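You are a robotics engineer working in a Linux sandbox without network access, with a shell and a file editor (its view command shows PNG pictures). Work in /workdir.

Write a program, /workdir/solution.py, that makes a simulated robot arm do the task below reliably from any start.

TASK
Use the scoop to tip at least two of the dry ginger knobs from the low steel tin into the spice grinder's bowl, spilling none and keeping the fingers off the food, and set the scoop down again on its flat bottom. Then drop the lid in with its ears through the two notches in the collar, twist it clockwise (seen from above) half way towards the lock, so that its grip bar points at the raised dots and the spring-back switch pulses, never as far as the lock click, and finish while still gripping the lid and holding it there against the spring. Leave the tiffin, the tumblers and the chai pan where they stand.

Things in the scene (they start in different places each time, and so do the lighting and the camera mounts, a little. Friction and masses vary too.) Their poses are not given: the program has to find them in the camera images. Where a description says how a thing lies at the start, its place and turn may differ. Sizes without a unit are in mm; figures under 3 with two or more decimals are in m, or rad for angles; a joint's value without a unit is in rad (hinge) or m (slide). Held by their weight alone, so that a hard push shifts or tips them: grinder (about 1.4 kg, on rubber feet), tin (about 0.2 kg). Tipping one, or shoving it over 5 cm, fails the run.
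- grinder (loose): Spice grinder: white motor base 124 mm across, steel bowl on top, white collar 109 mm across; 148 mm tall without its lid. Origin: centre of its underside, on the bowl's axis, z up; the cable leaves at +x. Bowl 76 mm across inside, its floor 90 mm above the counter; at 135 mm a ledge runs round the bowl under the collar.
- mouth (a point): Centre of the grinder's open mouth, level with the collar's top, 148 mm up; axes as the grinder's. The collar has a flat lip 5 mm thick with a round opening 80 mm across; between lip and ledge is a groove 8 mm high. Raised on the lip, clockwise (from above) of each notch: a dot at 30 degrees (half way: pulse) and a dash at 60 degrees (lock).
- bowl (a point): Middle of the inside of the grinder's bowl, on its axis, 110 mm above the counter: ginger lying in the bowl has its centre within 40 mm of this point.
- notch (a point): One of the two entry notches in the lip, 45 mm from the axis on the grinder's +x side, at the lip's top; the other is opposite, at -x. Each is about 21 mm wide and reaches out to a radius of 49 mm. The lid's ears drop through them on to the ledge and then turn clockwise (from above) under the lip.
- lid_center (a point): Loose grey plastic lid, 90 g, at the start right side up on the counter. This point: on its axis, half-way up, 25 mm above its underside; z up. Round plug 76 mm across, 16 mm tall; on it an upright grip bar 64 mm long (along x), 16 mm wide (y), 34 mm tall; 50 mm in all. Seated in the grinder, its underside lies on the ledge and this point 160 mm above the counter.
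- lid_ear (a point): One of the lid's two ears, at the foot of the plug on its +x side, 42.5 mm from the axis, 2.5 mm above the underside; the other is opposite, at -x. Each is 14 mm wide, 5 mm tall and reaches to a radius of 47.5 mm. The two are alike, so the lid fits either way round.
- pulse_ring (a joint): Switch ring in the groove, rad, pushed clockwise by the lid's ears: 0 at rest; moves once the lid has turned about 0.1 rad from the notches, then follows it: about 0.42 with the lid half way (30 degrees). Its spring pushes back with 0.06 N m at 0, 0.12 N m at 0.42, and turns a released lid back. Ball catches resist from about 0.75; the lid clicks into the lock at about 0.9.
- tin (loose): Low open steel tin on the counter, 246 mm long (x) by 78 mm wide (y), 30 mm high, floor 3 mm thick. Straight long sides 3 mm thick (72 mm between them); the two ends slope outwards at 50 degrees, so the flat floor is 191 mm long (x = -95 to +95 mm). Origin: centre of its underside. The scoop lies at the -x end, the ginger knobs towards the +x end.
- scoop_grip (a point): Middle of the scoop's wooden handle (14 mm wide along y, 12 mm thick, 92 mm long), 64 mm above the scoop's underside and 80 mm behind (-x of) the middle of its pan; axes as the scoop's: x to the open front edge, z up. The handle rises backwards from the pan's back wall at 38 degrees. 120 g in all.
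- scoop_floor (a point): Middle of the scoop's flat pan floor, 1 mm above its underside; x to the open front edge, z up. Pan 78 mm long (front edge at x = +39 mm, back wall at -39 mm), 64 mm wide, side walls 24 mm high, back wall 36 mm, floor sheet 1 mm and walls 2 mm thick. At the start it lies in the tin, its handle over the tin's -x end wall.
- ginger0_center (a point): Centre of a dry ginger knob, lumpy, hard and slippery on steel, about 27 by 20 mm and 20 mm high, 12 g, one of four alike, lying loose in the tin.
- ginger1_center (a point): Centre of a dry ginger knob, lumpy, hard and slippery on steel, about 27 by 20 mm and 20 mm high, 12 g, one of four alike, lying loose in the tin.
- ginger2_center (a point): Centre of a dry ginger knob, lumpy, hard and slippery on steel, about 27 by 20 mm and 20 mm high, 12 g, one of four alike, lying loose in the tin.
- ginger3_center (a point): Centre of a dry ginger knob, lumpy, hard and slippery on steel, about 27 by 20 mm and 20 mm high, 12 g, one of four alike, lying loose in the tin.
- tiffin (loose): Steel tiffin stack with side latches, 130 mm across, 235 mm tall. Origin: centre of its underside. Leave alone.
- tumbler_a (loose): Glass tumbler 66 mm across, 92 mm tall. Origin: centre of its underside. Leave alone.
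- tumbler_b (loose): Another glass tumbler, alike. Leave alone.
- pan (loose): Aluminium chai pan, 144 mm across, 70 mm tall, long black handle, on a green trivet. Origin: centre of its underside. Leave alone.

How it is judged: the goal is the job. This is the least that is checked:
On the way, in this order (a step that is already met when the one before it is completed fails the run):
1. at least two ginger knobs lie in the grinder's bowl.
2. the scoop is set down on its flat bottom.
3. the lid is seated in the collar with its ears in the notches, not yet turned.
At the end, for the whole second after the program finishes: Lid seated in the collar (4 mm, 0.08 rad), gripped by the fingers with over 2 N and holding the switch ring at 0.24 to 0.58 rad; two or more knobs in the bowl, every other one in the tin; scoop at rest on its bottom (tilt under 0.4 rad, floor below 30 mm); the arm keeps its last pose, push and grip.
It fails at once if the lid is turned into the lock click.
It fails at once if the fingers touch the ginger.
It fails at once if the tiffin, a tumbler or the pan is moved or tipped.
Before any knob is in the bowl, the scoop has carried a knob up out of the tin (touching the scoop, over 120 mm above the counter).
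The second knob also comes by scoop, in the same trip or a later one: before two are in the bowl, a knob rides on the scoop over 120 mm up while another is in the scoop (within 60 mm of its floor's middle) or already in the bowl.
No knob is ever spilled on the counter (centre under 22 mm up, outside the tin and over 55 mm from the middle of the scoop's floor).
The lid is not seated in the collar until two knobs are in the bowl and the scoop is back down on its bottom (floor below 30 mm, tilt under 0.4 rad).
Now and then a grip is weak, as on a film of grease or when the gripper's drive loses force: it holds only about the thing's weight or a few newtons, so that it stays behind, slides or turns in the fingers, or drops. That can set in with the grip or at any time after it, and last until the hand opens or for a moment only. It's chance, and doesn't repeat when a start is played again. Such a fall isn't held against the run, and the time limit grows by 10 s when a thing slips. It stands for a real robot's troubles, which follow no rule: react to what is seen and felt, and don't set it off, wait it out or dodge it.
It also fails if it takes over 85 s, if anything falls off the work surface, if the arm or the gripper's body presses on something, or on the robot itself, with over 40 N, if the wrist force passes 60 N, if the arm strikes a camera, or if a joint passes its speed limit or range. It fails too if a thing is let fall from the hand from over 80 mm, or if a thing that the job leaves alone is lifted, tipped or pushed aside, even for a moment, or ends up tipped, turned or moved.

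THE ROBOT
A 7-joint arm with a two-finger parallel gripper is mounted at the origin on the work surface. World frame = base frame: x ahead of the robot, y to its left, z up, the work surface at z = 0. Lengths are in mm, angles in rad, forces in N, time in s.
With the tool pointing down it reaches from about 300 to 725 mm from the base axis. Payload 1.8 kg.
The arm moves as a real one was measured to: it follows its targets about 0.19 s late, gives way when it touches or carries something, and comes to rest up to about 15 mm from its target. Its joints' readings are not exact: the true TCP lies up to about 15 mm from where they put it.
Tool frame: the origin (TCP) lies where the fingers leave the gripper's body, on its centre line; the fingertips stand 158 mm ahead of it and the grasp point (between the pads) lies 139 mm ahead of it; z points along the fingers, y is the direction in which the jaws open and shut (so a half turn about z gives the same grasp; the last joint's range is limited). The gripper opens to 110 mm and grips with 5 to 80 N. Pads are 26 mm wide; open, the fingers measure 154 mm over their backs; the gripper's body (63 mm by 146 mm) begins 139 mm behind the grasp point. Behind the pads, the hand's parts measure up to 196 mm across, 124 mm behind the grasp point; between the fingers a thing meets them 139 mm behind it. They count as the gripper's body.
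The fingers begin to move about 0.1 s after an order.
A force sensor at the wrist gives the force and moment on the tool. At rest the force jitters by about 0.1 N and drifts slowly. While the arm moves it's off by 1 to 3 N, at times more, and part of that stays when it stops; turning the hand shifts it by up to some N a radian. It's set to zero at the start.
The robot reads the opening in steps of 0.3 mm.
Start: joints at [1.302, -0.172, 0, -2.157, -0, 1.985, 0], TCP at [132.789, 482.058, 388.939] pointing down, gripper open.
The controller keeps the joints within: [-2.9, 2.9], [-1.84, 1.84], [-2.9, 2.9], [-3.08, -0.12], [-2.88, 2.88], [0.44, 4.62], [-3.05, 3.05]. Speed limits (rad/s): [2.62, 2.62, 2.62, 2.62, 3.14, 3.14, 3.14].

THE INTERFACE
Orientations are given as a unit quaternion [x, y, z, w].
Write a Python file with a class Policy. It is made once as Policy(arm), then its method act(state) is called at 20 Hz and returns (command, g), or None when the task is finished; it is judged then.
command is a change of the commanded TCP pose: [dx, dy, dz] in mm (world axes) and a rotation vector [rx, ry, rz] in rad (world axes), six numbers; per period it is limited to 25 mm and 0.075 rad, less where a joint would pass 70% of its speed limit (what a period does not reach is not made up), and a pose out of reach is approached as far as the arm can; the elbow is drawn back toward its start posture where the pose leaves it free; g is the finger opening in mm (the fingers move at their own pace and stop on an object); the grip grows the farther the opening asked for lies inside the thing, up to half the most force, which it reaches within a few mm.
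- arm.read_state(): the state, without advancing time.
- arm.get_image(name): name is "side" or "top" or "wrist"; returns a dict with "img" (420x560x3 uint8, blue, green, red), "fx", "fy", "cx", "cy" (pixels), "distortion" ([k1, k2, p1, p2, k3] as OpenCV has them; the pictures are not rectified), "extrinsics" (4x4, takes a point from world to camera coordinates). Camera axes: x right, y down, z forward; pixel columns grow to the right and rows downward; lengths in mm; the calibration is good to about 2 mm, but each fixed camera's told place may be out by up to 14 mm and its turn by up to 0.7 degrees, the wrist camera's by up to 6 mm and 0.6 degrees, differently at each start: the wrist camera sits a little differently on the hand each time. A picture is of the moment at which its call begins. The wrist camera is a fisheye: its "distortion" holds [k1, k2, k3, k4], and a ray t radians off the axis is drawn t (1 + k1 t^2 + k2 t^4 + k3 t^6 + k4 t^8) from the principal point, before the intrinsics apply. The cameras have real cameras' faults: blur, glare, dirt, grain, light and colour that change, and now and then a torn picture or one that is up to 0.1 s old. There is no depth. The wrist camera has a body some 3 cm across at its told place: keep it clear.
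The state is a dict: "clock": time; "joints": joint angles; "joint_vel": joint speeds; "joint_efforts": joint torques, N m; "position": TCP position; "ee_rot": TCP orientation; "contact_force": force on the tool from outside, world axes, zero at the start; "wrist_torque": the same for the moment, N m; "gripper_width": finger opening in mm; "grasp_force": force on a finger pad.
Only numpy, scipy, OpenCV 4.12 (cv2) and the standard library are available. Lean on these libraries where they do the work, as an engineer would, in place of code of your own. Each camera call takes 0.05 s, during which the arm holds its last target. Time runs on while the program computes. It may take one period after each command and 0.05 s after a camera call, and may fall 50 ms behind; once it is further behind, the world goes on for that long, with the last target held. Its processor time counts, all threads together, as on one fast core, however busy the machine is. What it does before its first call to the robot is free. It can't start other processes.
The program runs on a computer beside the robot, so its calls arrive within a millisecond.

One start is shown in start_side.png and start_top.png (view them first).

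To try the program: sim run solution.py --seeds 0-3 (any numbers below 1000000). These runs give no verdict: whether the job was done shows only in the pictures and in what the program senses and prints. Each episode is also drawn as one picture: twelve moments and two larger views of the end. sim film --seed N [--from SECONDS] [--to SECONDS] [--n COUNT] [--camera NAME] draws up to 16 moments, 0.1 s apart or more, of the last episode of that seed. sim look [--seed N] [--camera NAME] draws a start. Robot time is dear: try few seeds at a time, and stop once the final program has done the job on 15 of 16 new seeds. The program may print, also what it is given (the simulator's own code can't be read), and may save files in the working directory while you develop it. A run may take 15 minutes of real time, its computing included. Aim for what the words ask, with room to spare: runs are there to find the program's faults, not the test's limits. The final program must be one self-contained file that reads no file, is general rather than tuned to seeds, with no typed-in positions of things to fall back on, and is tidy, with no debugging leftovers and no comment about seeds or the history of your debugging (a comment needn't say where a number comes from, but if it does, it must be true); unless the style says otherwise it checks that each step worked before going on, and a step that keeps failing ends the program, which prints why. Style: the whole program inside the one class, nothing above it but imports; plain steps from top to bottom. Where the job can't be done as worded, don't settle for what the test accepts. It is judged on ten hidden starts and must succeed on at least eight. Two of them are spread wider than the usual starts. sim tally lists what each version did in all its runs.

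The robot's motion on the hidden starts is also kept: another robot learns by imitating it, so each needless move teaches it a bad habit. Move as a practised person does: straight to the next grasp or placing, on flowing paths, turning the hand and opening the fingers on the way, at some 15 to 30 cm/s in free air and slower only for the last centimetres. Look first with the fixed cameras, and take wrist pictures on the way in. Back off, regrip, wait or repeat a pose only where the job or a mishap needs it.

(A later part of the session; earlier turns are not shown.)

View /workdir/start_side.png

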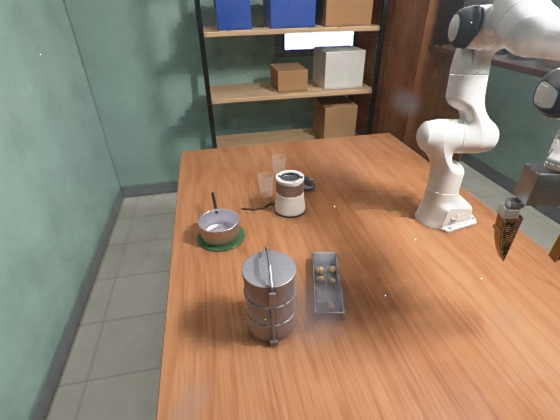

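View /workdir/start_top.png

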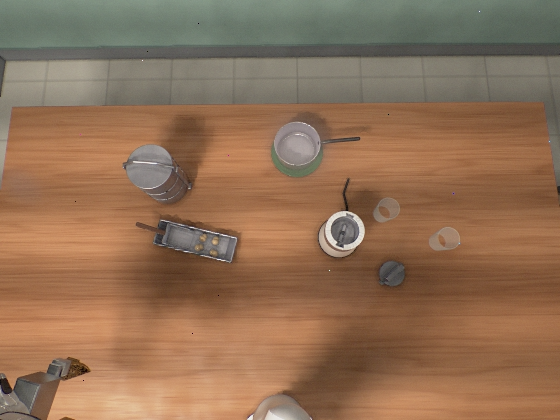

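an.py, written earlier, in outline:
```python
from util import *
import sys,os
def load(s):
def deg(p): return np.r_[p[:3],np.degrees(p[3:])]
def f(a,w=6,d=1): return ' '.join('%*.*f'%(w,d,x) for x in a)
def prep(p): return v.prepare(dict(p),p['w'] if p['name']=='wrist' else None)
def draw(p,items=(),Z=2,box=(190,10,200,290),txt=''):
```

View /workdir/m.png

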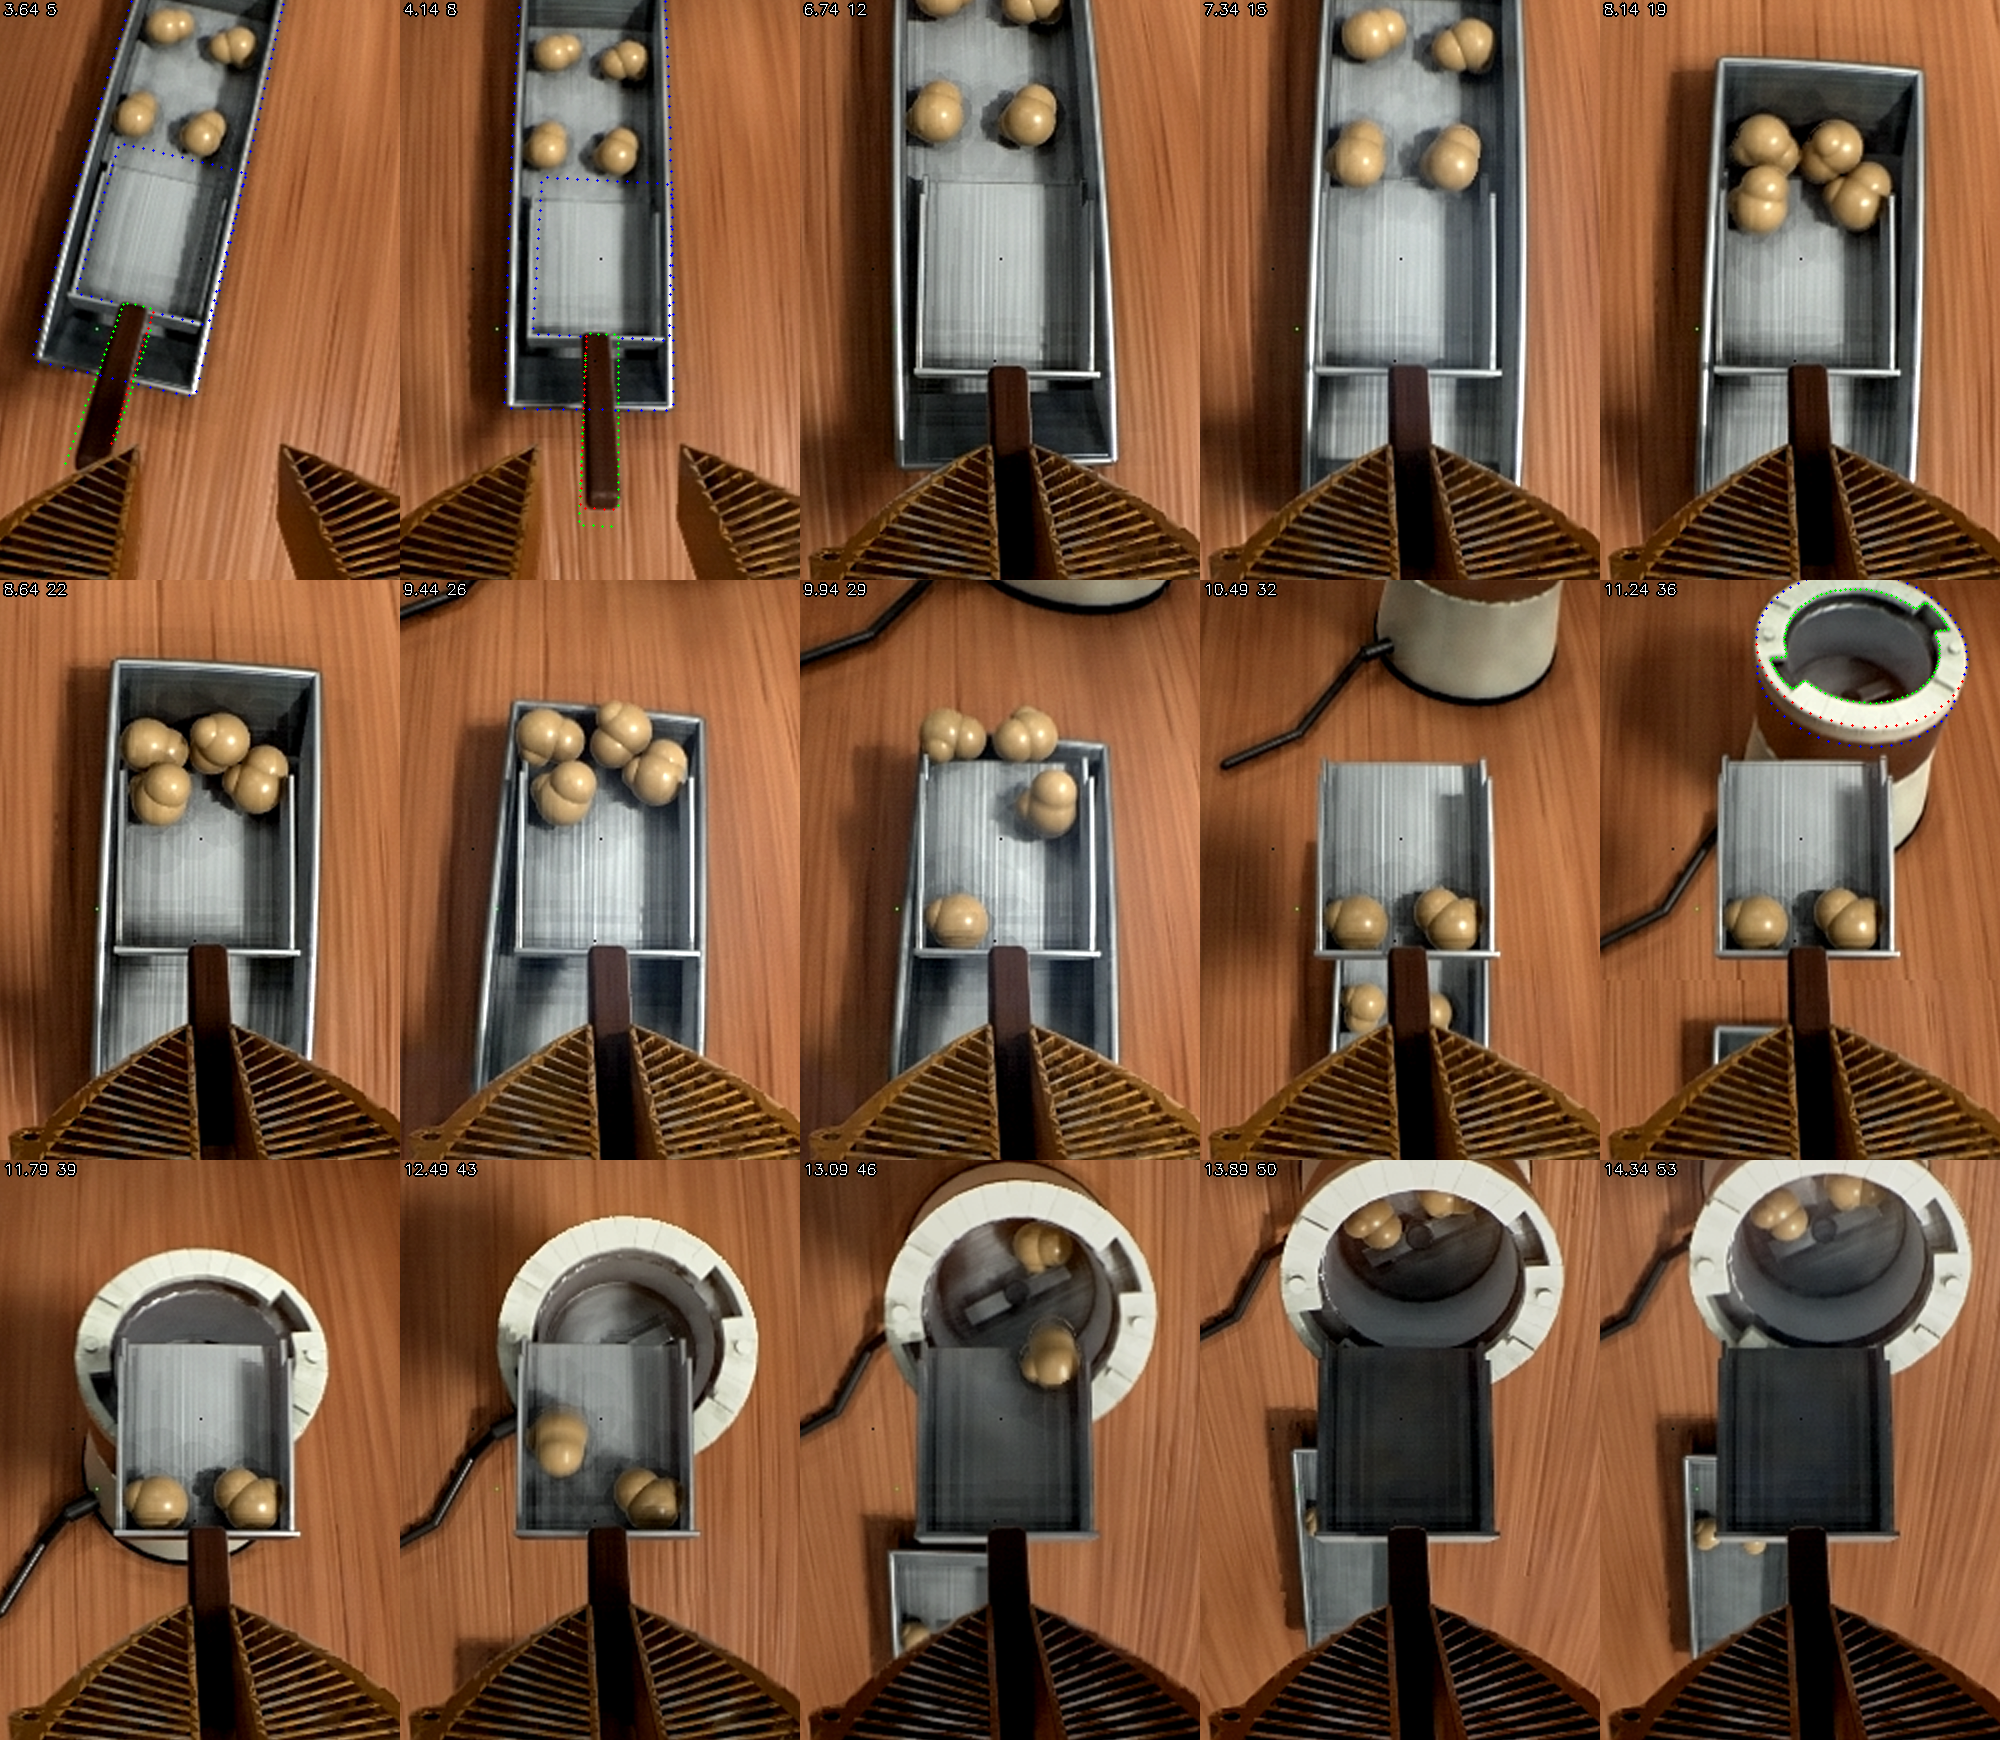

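```bash
cd /workdir; cat > idn.py <<'E'
from an import *
import matplotlib
E
python3 -c "import matplotlib" ; cat > idn.py <<'E'
from an import *
DH=[(0,333,0),(0,0,-1),(0,316,1),(82.5,0,1),(-82.5,384,-1),(0,0,1),(88,0,1)]
def fk(q):
    T=np.eye(4);Z=[];O=[]
    for (a,d,al),t in zip(DH,q):
        al*=np.pi/2;ca,sa,c,s=np.cos(al),np.sin(al),np.cos(t),np.sin(t)
        T=T@np.array([[c,-s,0,a],[s*ca,c*ca,-sa,-sa*d],[s*sa,c*sa,ca,ca*d],[0,0,0,1]]);Z.append(T[:3,2]);O.append(T[:3,3])
    return T,np.array(Z),np.array(O)
def jac(q,p):
    T,Z,O=fk(q);return np.vstack([np.cross(Z,p-O).T,Z.T])
if __name__=='__main__':
  for s in sys.argv[1:]:
    L,P,F=load(s)
    T=fk(L[0]['joints'])[0];print(np.linalg.inv(T)@np.r_[L[0]['position'],1])
    p=L[0]['position'].copy();R=Rot.from_quat(L[0]['ee_rot']);E=[];Q=[];Tm=[];X=[];JJ=[]
    for l in L[:-1]:
        e=np.r_[p-l['position'],(R*Rot.from_quat(l['ee_rot']).inv()).as_rotvec()]
        X.append(e);JJ.append(jac(l['joints'],l['position']));Q.append(l['joint_vel']);Tm.append(l['clock'])
        c=l['cmd'][0];p=p+c[:3];R=Rot.from_rotvec(c[3:])*R
    X,Q,JJ,Tm=map(np.array,(X,Q,JJ,Tm));W=np.array([1,1,1,300,300,300])
    Qs=ndimage.gaussian_filter1d(Q,1,axis=0);A_=np.gradient(Qs,Tm,axis=0)
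    S=np.zeros_like(Q)
    for k in range(1,len(Q)): S[k]=np.clip(S[k-1]+(L[k]['joints']-L[k-1]['joints'])/0.002,-1,1)
    ok=np.array([not l['phase'].startswith(('scoop_up','twist')) for l in L[:-1]])
    A=np.concatenate([JJ*Qs[:,None],JJ*A_[:,None],JJ*S[:,None],np.tile(np.eye(6),(len(Q),1,1))],2)*W[:,None]
    c=np.linalg.lstsq(A[ok].reshape(-1,27),(X*W)[ok].ravel(),rcond=None)[0]
    print('tau',c[:7],'\nacc',c[7:14],'\nfric deg',np.degrees(c[14:21]),'\nbias',deg(c[21:]),'rms',(A@c-X*W)[ok].std(0))
    print(np.c_[Tm,(X*W-A[:,:,:21]@c[:21])][::30])
E
python3 idn.py 1 2 3; for s in 2 3; do python3 an.py fits $s; done;  python3 an.py pics 2 6.5 12 10; mv m.png m2.png; python3 an.py pics 3 6.5 12 10
```

View /workdir/m2.png

View /workdir/m.png

```text
[ -0.   -0.  190.5   1. ]
tau [0.202 0.231 0.186 0.244 0.205 0.242 0.173] 
acc [0.014 0.025 0.016 0.023 0.013 0.022 0.012] 
fric deg [-0.392  0.021 -0.27   0.001  0.621  0.379  0.664] 
bias [10.756 -7.711 -3.35   0.064 -0.128 -3.556] rms [4.611 6.107 5.002 4.567 5.241 5.641]
[[  0.     -0.018  -0.037  -0.074  -0.099  -0.004   0.069]
 [  2.092   5.993   2.906   0.16    2.595  -1.123 -12.106]
 [  3.742  12.989  -1.013  -5.617   0.862  -5.365 -12.352]
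 [  5.492  14.505  -6.934  -3.988   3.978  -1.199 -23.589]
 [  7.142   8.185 -17.665  -8.037   1.156   0.723 -16.519]
 [  9.192  15.915   2.264 -11.1    -7.924  -9.979 -21.121]
 [ 11.242  -0.235 -18.73   -2.804   6.5    -9.786 -17.575]
 [ 13.292  15.684 -15.061  -0.884  11.305   2.427 -16.464]
 [ 15.392  15.621  -7.941   0.03   -0.322  -0.928 -24.896]
 [ 17.342  12.86   -6.656  -1.794   2.104  -3.77  -19.298]
 [ 18.842  11.506 -15.21    1.62   10.049  -0.599 -19.402]
 [ 20.342  13.991  -8.118  -8.296   7.473   9.862 -18.619]
 [ 22.092  10.037  -9.827  -3.895  -0.798   1.6   -21.725]
 [ 23.742   9.016  -6.064  -0.862  -1.637   2.266 -23.993]
 [ 25.542  10.227  -5.339  -4.655  -3.433   4.541 -12.477]
 [ 27.542  14.547  -2.288  -6.752  -1.763  -4.108 -16.317]
 [ 29.292  14.276  -7.924  -7.559  -6.012  -3.685 -23.503]
 [ 31.292  11.619  -8.287  -5.552  -6.455  -2.978 -25.607]]
[  0.   -0.  190.5   1. ]
tau [0.188 0.218 0.171 0.226 0.209 0.234 0.202] 
acc [0.018 0.022 0.021 0.021 0.012 0.018 0.015] 
fric deg [-0.029  0.14   0.017  0.069  0.734  0.202  0.633] 
bias [ 0.618  0.373  2.87   0.124 -0.431 -0.678] rms [4.808 3.998 4.876 3.314 3.064 3.192]
[[  0.      0.103   0.012   0.086   0.032  -0.05   -0.01 ]
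 [  2.175   2.546   7.312   5.007   4.086  -1.868   0.37 ]
 [  3.725  10.837   3.959  -1.719  -1.866  -2.952 -10.345]
 [  5.575  -2.223  -1.332   0.598   3.148  -0.427  -4.959]
 [  7.175  -1.672  -6.365   0.204   0.384  -0.095  -2.916]
 [  9.175   6.949   6.227   4.312  -1.579  -5.171  -7.445]
 [ 11.175  -4.975  -6.371   5.368   2.811  -3.993  -0.223]
 [ 13.275  -4.855  -4.042   7.602   6.154 -11.745  -3.653]
 [ 15.325   1.413   5.481  13.943   0.421  -5.63   -4.124]
 [ 17.375   1.977   0.17    3.673  -0.16   -6.003  -4.853]
 [ 19.025  -8.367 -10.721 -13.328  -1.135   1.814  -1.87 ]
 [ 20.525   8.098   1.087  -0.909   1.523  -0.188  -4.103]
 [ 22.225   7.722  -0.502   4.857   1.974  -0.939  -4.089]
 [ 23.925  -0.853   1.95    3.548   0.392  -2.609  -6.002]
 [ 25.625  -1.325   0.905  -0.613   1.072   2.367  -6.675]
 [ 27.675  -4.383   2.138   4.594  -1.433  -5.865  -2.461]
 [ 29.425   7.778   0.276   4.539  -2.785  -1.198  -8.545]
 [ 31.425   3.491   1.746  -8.898  -1.984  -1.948 -13.485]]
[  0.   -0.  190.5   1. ]
tau [0.177 0.214 0.172 0.226 0.213 0.239 0.203] 
acc [0.019 0.022 0.021 0.021 0.011 0.02  0.015] 
fric deg [0.132 0.151 0.1   0.081 0.672 0.354 0.592] 
bias [-2.186  0.824  3.474  0.189 -0.434  0.127] rms [4.651 3.996 4.657 3.166 3.373 2.734]
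[[  0.     -0.04    0.084   0.194   0.13   -0.031   0.022]
 [  1.9     0.36    5.982   4.317   3.207  -1.38    1.152]
 [  3.5     2.37    6.973  -1.869   0.025  -2.059   5.503]
 [  5.3    -4.485  -1.607  -0.27    3.047  -0.312   2.823]
 [  6.9    -8.364 -12.069   0.868   0.378   1.377   4.256]
 [  8.95    5.683   3.111  -0.641  -7.561  -3.968  -2.497]
 [ 11.     -0.103   0.249   2.234   2.004   2.971   0.074]
 [ 13.05   -9.98   -1.673   8.279   6.345  -7.076   0.349]
 [ 15.1   -12.085   8.375   9.549  -3.485  -6.854   0.187]
 [ 17.2     2.255  -2.483  -4.453   1.618  -2.161  -0.642]
 [ 18.75   -6.102  -0.116   0.058   4.466  -2.833   0.91 ]
 [ 20.25    2.372   1.24    0.854   6.244   4.059  -4.268]
 [ 22.1    -2.141   1.701   2.756   2.764  -3.848   2.251]
 [ 23.65   -5.646   4.134   4.592  -0.149  -1.065  -1.56 ]
 [ 25.55   -8.966   4.982   6.845  -2.641   0.1    -2.363]
 [ 27.45    0.492   0.855   6.716  -1.471  -4.894   1.68 ]
 [ 29.25   -0.582   0.444  -2.417   1.142  -4.526   5.9  ]]
1  0.00                        tin        540.0   252.2     0.0    74.7    -0.0    -0.0  0.88  |  -0.0  -3.8   0.0   4.7  -0.0
3  3.58 grip_scoop/glide       tin        536.6   254.6     6.1   253.4     0.0     0.0  0.87  |   0.6   0.4   6.1   2.7   0.0
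3  3.58 grip_scoop/glide       scoop      558.6   301.9     9.1  -105.3     0.0     0.0  0.41  |   1.8  -0.7   0.0   1.3  -0.0
4  3.77 grip_scoop/glide       tin        537.9   255.6     5.0   253.7    -0.1     0.0  0.91  |   1.3   1.0  -1.1   0.3  -0.1
4  3.77 grip_scoop/glide       scoop      557.7   302.8     7.9  -102.6    -0.1     0.0  0.49  |  -1.0   0.9  -0.0   2.6  -0.0
5  3.98 grip_scoop/glide       tin        538.5   255.1     3.8   253.8    -0.2     0.0  0.86  |   0.6  -0.5  -1.2   0.1  -0.1
5  3.98 grip_scoop/glide       scoop      558.1   302.2     6.6  -102.4    -0.2     0.0  0.39  |   0.4  -0.6   0.0   0.2  -0.0
6  4.08 grip_scoop/glide       tin        538.3   254.8     6.0   253.5    -0.5     0.0  0.98  |  -0.2  -0.3   2.2  -0.2  -0.3
6  4.08 grip_scoop/glide       scoop      557.9   301.7     8.6  -102.5    -0.5     0.0  0.36  |  -0.2  -0.5  -0.0  -0.0   0.0
7  4.28 grip_scoop/glide       tin        538.6   254.4     5.1   253.7    -0.7     0.0  0.99  |   0.3  -0.4  -0.9   0.2  -0.2
7  4.28 grip_scoop/glide       scoop      555.6   301.8     7.5  -104.7    -0.7     0.0  0.59  |  -2.4   0.2  -0.0  -2.2  -0.0
8  4.47 grip_scoop/glide       tin        538.4   254.3     4.8   253.8    -0.7     0.0  0.95  |  -0.2  -0.1  -0.3   0.0   0.0
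8  4.47 grip_scoop/glide       scoop      555.4   301.9     7.2  -104.9    -0.7     0.0  0.49  |  -0.2   0.0   0.0  -0.2  -0.0
9  4.67 grip_scoop/glide       tin        538.2   254.3     4.0   253.8    -0.7     0.0  0.98  |  -0.2  -0.0  -0.7   0.0  -0.1
9  4.67 grip_scoop/glide       scoop      555.1   301.8     6.4  -104.8    -0.7     0.0  0.69  |  -0.3  -0.1  -0.0   0.1  -0.0
10  4.88 grip_scoop/glide       tin        538.0   254.6     3.5   254.0    -0.6     0.0  0.96  |  -0.2   0.3  -0.5   0.1   0.1
10  4.88 grip_scoop/glide       scoop      555.0   301.9     6.0  -104.7    -0.6     0.0  0.60  |  -0.1   0.1  -0.0   0.1  -0.0
11  6.83 grip_scoop/close_on/pause tin        537.6   254.9     3.3   254.1    -0.7     0.0  1.00  |  -0.5   0.3  -0.3   0.1  -0.0
35 11.47 pour/glide             grinder    580.7   -89.0     2.2   -25.8    -0.0    -0.0  0.62  |  -0.9  -1.7  -1.1   2.2  -0.0
36 11.68 pour/glide             grinder    580.5   -87.4     2.8   -25.3    -0.0    -0.0  0.72  |  -0.2   1.6   0.6   0.5  -0.0
37 11.88 pour/glide             grinder    580.2   -88.7     1.6   -24.7    -0.0    -0.0  0.66  |  -0.3  -1.3  -1.2   0.6  -0.0
70 21.52 grip_lid/glide         lid        666.1  -289.6     3.4    48.8     0.0    -0.0  0.66  |   0.6  -0.3   0.2  -1.2   0.0
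71 21.73 grip_lid/glide         lid        665.8  -289.4     3.1    48.2     0.0    -0.0  0.64  |  -0.3   0.2  -0.4  -0.6   0.0
72 21.93 grip_lid/glide         lid        665.7  -289.6     2.5    48.0     0.0    -0.0  0.62  |  -0.1  -0.2  -0.6  -0.2   0.0
73 22.12 grip_lid/glide         lid        665.8  -289.0     0.8    47.8     0.0    -0.0  0.65  |   0.1   0.6  -1.7  -0.2   0.0
74 22.32 grip_lid/glide         lid        665.8  -288.3    -1.2    48.1     0.0    -0.0  0.62  |   0.0   0.7  -1.9   0.3  -0.0
75 22.52 grip_lid/glide         lid        665.9  -287.7    -2.6    47.9     0.0    -0.0  0.58  |   0.0   0.6  -1.4  -0.3   0.0
76 22.73 grip_lid/glide         lid        665.7  -287.0    -1.6    47.7     0.0    -0.0  0.54  |  -0.1   0.6   1.0  -0.2   0.0
77 22.93 grip_lid/glide         lid        665.9  -286.0    -1.3    47.8     0.0    -0.0  0.55  |   0.2   1.1   0.4   0.2  -0.0
78 24.88 grip_lid/close_on/pause lid        665.2  -286.8    -1.3  -132.9    -0.2    -0.1  0.45  |   1.5  -0.5  -0.3  -0.7  -0.0
79 25.07 seat_lid/glide         lid        665.4  -286.6    -1.6  -132.9    -0.1    -0.0  0.47  |   0.1   0.2  -0.4  -0.0   0.0
80 25.27 seat_lid/glide         lid        669.0  -286.1     5.4  -132.6     0.2     0.5  0.45  |   0.3   0.6  -0.2   0.3   0.1
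81 25.48 seat_lid/glide         lid        670.3  -284.7    35.3  -133.0     0.4     0.7  0.64  |   1.5   0.9   0.5  -0.5   0.1
91 27.38 seat_lid/glide         grinder    580.2   -88.7     1.6   -24.7    -0.0    -0.0  0.00  |   0.0   0.0   0.0   0.0   0.0
92 27.57 seat_lid/glide         grinder    580.2   -88.7     1.6   -24.7    -0.0    -0.0  0.00  |   0.0   0.0   0.0   0.0   0.0
93 27.73 seat_lid/glide         grinder    579.5   -93.0     1.5   -24.7    -0.0    -0.0  0.39  |  -0.7  -4.4  -0.1  -0.0   0.0
94 27.93 seat_lid/glide         grinder    578.8   -90.9     1.4   -23.0    -0.0    -0.0  0.33  |  -1.4  -2.2  -0.2   1.7   0.0
95 28.12 seat_lid/glide         grinder    577.5   -89.7     0.4   -24.3    -0.0    -0.0  0.36  |  -2.7  -1.1  -1.2   0.5  -0.0
96 28.32 seat_lid/glide         grinder    577.7   -89.2     1.6   -24.7    -0.0    -0.0  0.32  |  -2.5  -0.5   0.1   0.0  -0.0
97 28.52 seat_lid/glide         grinder    577.4   -89.3    -0.2   -24.2    -0.0    -0.0  0.33  |  -2.9  -0.6  -1.7   0.5  -0.0
1  0.00                        tin        518.6   234.7     0.0    78.7    -0.0    -0.0  0.81  |  -1.4  -1.3   0.0  -1.3  -0.0
3  3.20 grip_scoop/glide       tin        530.6   249.2    15.5   257.3     0.3     0.0  0.93  |  -2.0   0.4  15.5  -1.3   0.3
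3  3.20 grip_scoop/glide       scoop      532.6   289.6    18.7  -102.9     0.3     0.0  0.42  |  -1.0  -0.4  -0.0  -0.2  -0.0
4  3.40 grip_scoop/glide       tin        531.2   248.3    15.5   257.5     0.5     0.0  0.97  |   0.6  -0.9   0.1   0.2   0.2
4  3.40 grip_scoop/glide       scoop      533.4   290.2    19.0  -103.0     0.5     0.0  0.47  |   0.8   0.6  -0.0  -0.1   0.0
5  3.60 grip_scoop/glide       tin        532.0   247.3    14.9   257.6     0.7     0.0  0.96  |   0.8  -1.0  -0.6   0.0   0.2
5  3.60 grip_scoop/glide       scoop      534.8   291.2    18.5  -103.4     0.7     0.0  0.46  |   1.4   1.0   0.0  -0.4  -0.0
6  3.70 grip_scoop/glide       tin        532.3   246.8    14.9   257.5     0.7     0.0  0.98  |   0.3  -0.5  -0.0  -0.0   0.1
6  3.70 grip_scoop/glide       scoop      535.7   291.3    18.5  -105.2     0.7     0.0  0.45  |   0.9   0.1   0.0  -1.8  -0.0
7  3.90 grip_scoop/glide       tin        532.6   246.0    12.6   257.5     0.8     0.0  0.98  |   0.4  -0.8  -2.2  -0.0   0.0
7  3.90 grip_scoop/glide       scoop      536.3   293.1    16.3  -104.3     0.8     0.0  0.50  |   0.6   1.9   0.0   0.9  -0.0
8  4.10 grip_scoop/glide       tin        532.8   245.3    11.0   257.7     0.7     0.0  0.98  |   0.1  -0.6  -1.7   0.2  -0.0
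8  4.10 grip_scoop/glide       scoop      536.4   292.9    14.6  -104.0     0.7     0.0  0.51  |   0.1  -0.2   0.0   0.3   0.0
9  4.30 grip_scoop/glide       tin        532.4   245.3    10.2   257.8     0.7     0.0  0.98  |  -0.4  -0.1  -0.7   0.0   0.0
9  4.30 grip_scoop/glide       scoop      536.5   292.9    13.9  -104.0     0.7     0.0  0.45  |   0.1  -0.0  -0.0   0.1   0.0
10  4.50 grip_scoop/glide       tin        531.7   245.6     9.2   257.8     1.0     0.0  0.96  |  -0.6   0.3  -1.0   0.1   0.2
10  4.50 grip_scoop/glide       scoop      537.3   292.8    13.1  -103.2     1.0     0.0  0.51  |   0.8  -0.1  -0.0   0.8  -0.0
11  6.45 grip_scoop/close_on/pause tin        530.6   245.9     8.8   258.0     1.1     0.1  0.98  |  -1.1   0.3  -0.4   0.1   0.1
35 11.00 pour/glide             grinder    615.7   -46.1     7.1     2.7    -0.0    -0.0  0.57  |  -0.3  -3.3  -1.7   2.7  -0.0
36 11.20 pour/glide             grinder    615.4   -45.2     7.8     3.5    -0.0    -0.0  0.62  |  -0.4   0.9   0.7   0.8  -0.0
37 11.40 pour/glide             grinder    614.9   -44.9     7.9     4.5    -0.0    -0.0  0.54  |  -0.5   0.3   0.1   1.0  -0.0
70 20.70 grip_lid/glide         lid        559.6  -282.6    10.8    12.4     0.0    -0.0  0.60  |  -0.4   0.2   2.1   2.4   0.0
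71 20.90 grip_lid/glide         lid        558.8  -283.5    11.4    12.7     0.0    -0.0  0.62  |  -0.8  -0.9   0.6   0.3   0.0
72 21.10 grip_lid/glide         lid        558.0  -284.1    10.8    13.1     0.0    -0.0  0.57  |  -0.8  -0.6  -0.6   0.4   0.0
73 21.30 grip_lid/glide         lid        557.3  -284.5    10.0    12.8     0.0    -0.0  0.62  |  -0.6  -0.4  -0.8  -0.3   0.0
74 21.50 grip_lid/glide         lid        556.6  -284.6     8.6    12.9     0.0    -0.0  0.68  |  -0.8  -0.0  -1.3   0.0   0.0
75 21.70 grip_lid/glide         lid        556.6  -284.5     8.4    13.5     0.0    -0.0  0.63  |   0.0   0.0  -0.3   0.6   0.0
76 21.90 grip_lid/glide         lid        556.5  -284.0     7.9    13.4     0.0    -0.0  0.64  |  -0.0   0.6  -0.4  -0.0   0.0
77 22.10 grip_lid/glide         lid        556.5  -283.2     7.9    13.2     0.0    -0.0  0.61  |  -0.0   0.8  -0.0  -0.2   0.0
78 24.05 grip_lid/close_on/pause lid        556.2  -281.5     8.1    13.5     0.3    -0.2  0.69  |   1.8   1.5  -0.2   0.4   0.1
79 24.25 seat_lid/glide         lid        556.1  -281.5     8.1    13.6     0.4    -0.3  0.72  |   0.0   0.0  -0.1   0.1   0.0
80 24.45 seat_lid/glide         lid        559.0  -283.6    15.7    13.7    -0.1    -0.8  0.71  |   0.1  -0.0  -0.0   0.1  -0.0
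81 24.65 seat_lid/glide         lid        557.9  -282.3    44.8    13.6    -0.1    -0.9  0.65  |  -0.2   0.0  -0.3  -0.2   0.1
87 25.70 seat_lid/glide         grinder    610.3   -45.1     4.6     5.3    -0.0    -0.0  0.61  |  -4.6  -0.2  -3.2   0.8  -0.0
88 25.90 seat_lid/glide         grinder    610.0   -44.6     4.2     4.8    -0.0    -0.0  0.68  |  -0.2   0.4  -0.4  -0.5  -0.0
89 26.05 seat_lid/glide         grinder    610.2   -44.7     4.4     4.7    -0.0    -0.0  0.67  |   0.2  -0.1   0.2  -0.1   0.0
90 26.25 seat_lid/glide         grinder    610.6   -45.3     7.2     4.9    -0.0    -0.0  0.79  |   0.4  -0.6   2.8   0.1   0.0
91 26.45 seat_lid/glide         grinder    610.6   -44.8     8.1     4.5    -0.0    -0.0  0.87  |   0.0   0.6   0.9  -0.3   0.0
92 26.65 seat_lid/glide         grinder    610.6   -44.5     8.0     4.5    -0.0    -0.0  0.91  |  -0.0   0.3  -0.1   0.0   0.0
93 26.85 seat_lid/glide         grinder    610.5   -44.4     7.9     4.4    -0.0    -0.0  0.90  |  -0.0   0.1  -0.0  -0.1   0.0
Traceback (most recent call last):
  File "<string>", line 1, in <module>
    import matplotlib
ModuleNotFoundError: No module named 'matplotlib'
```

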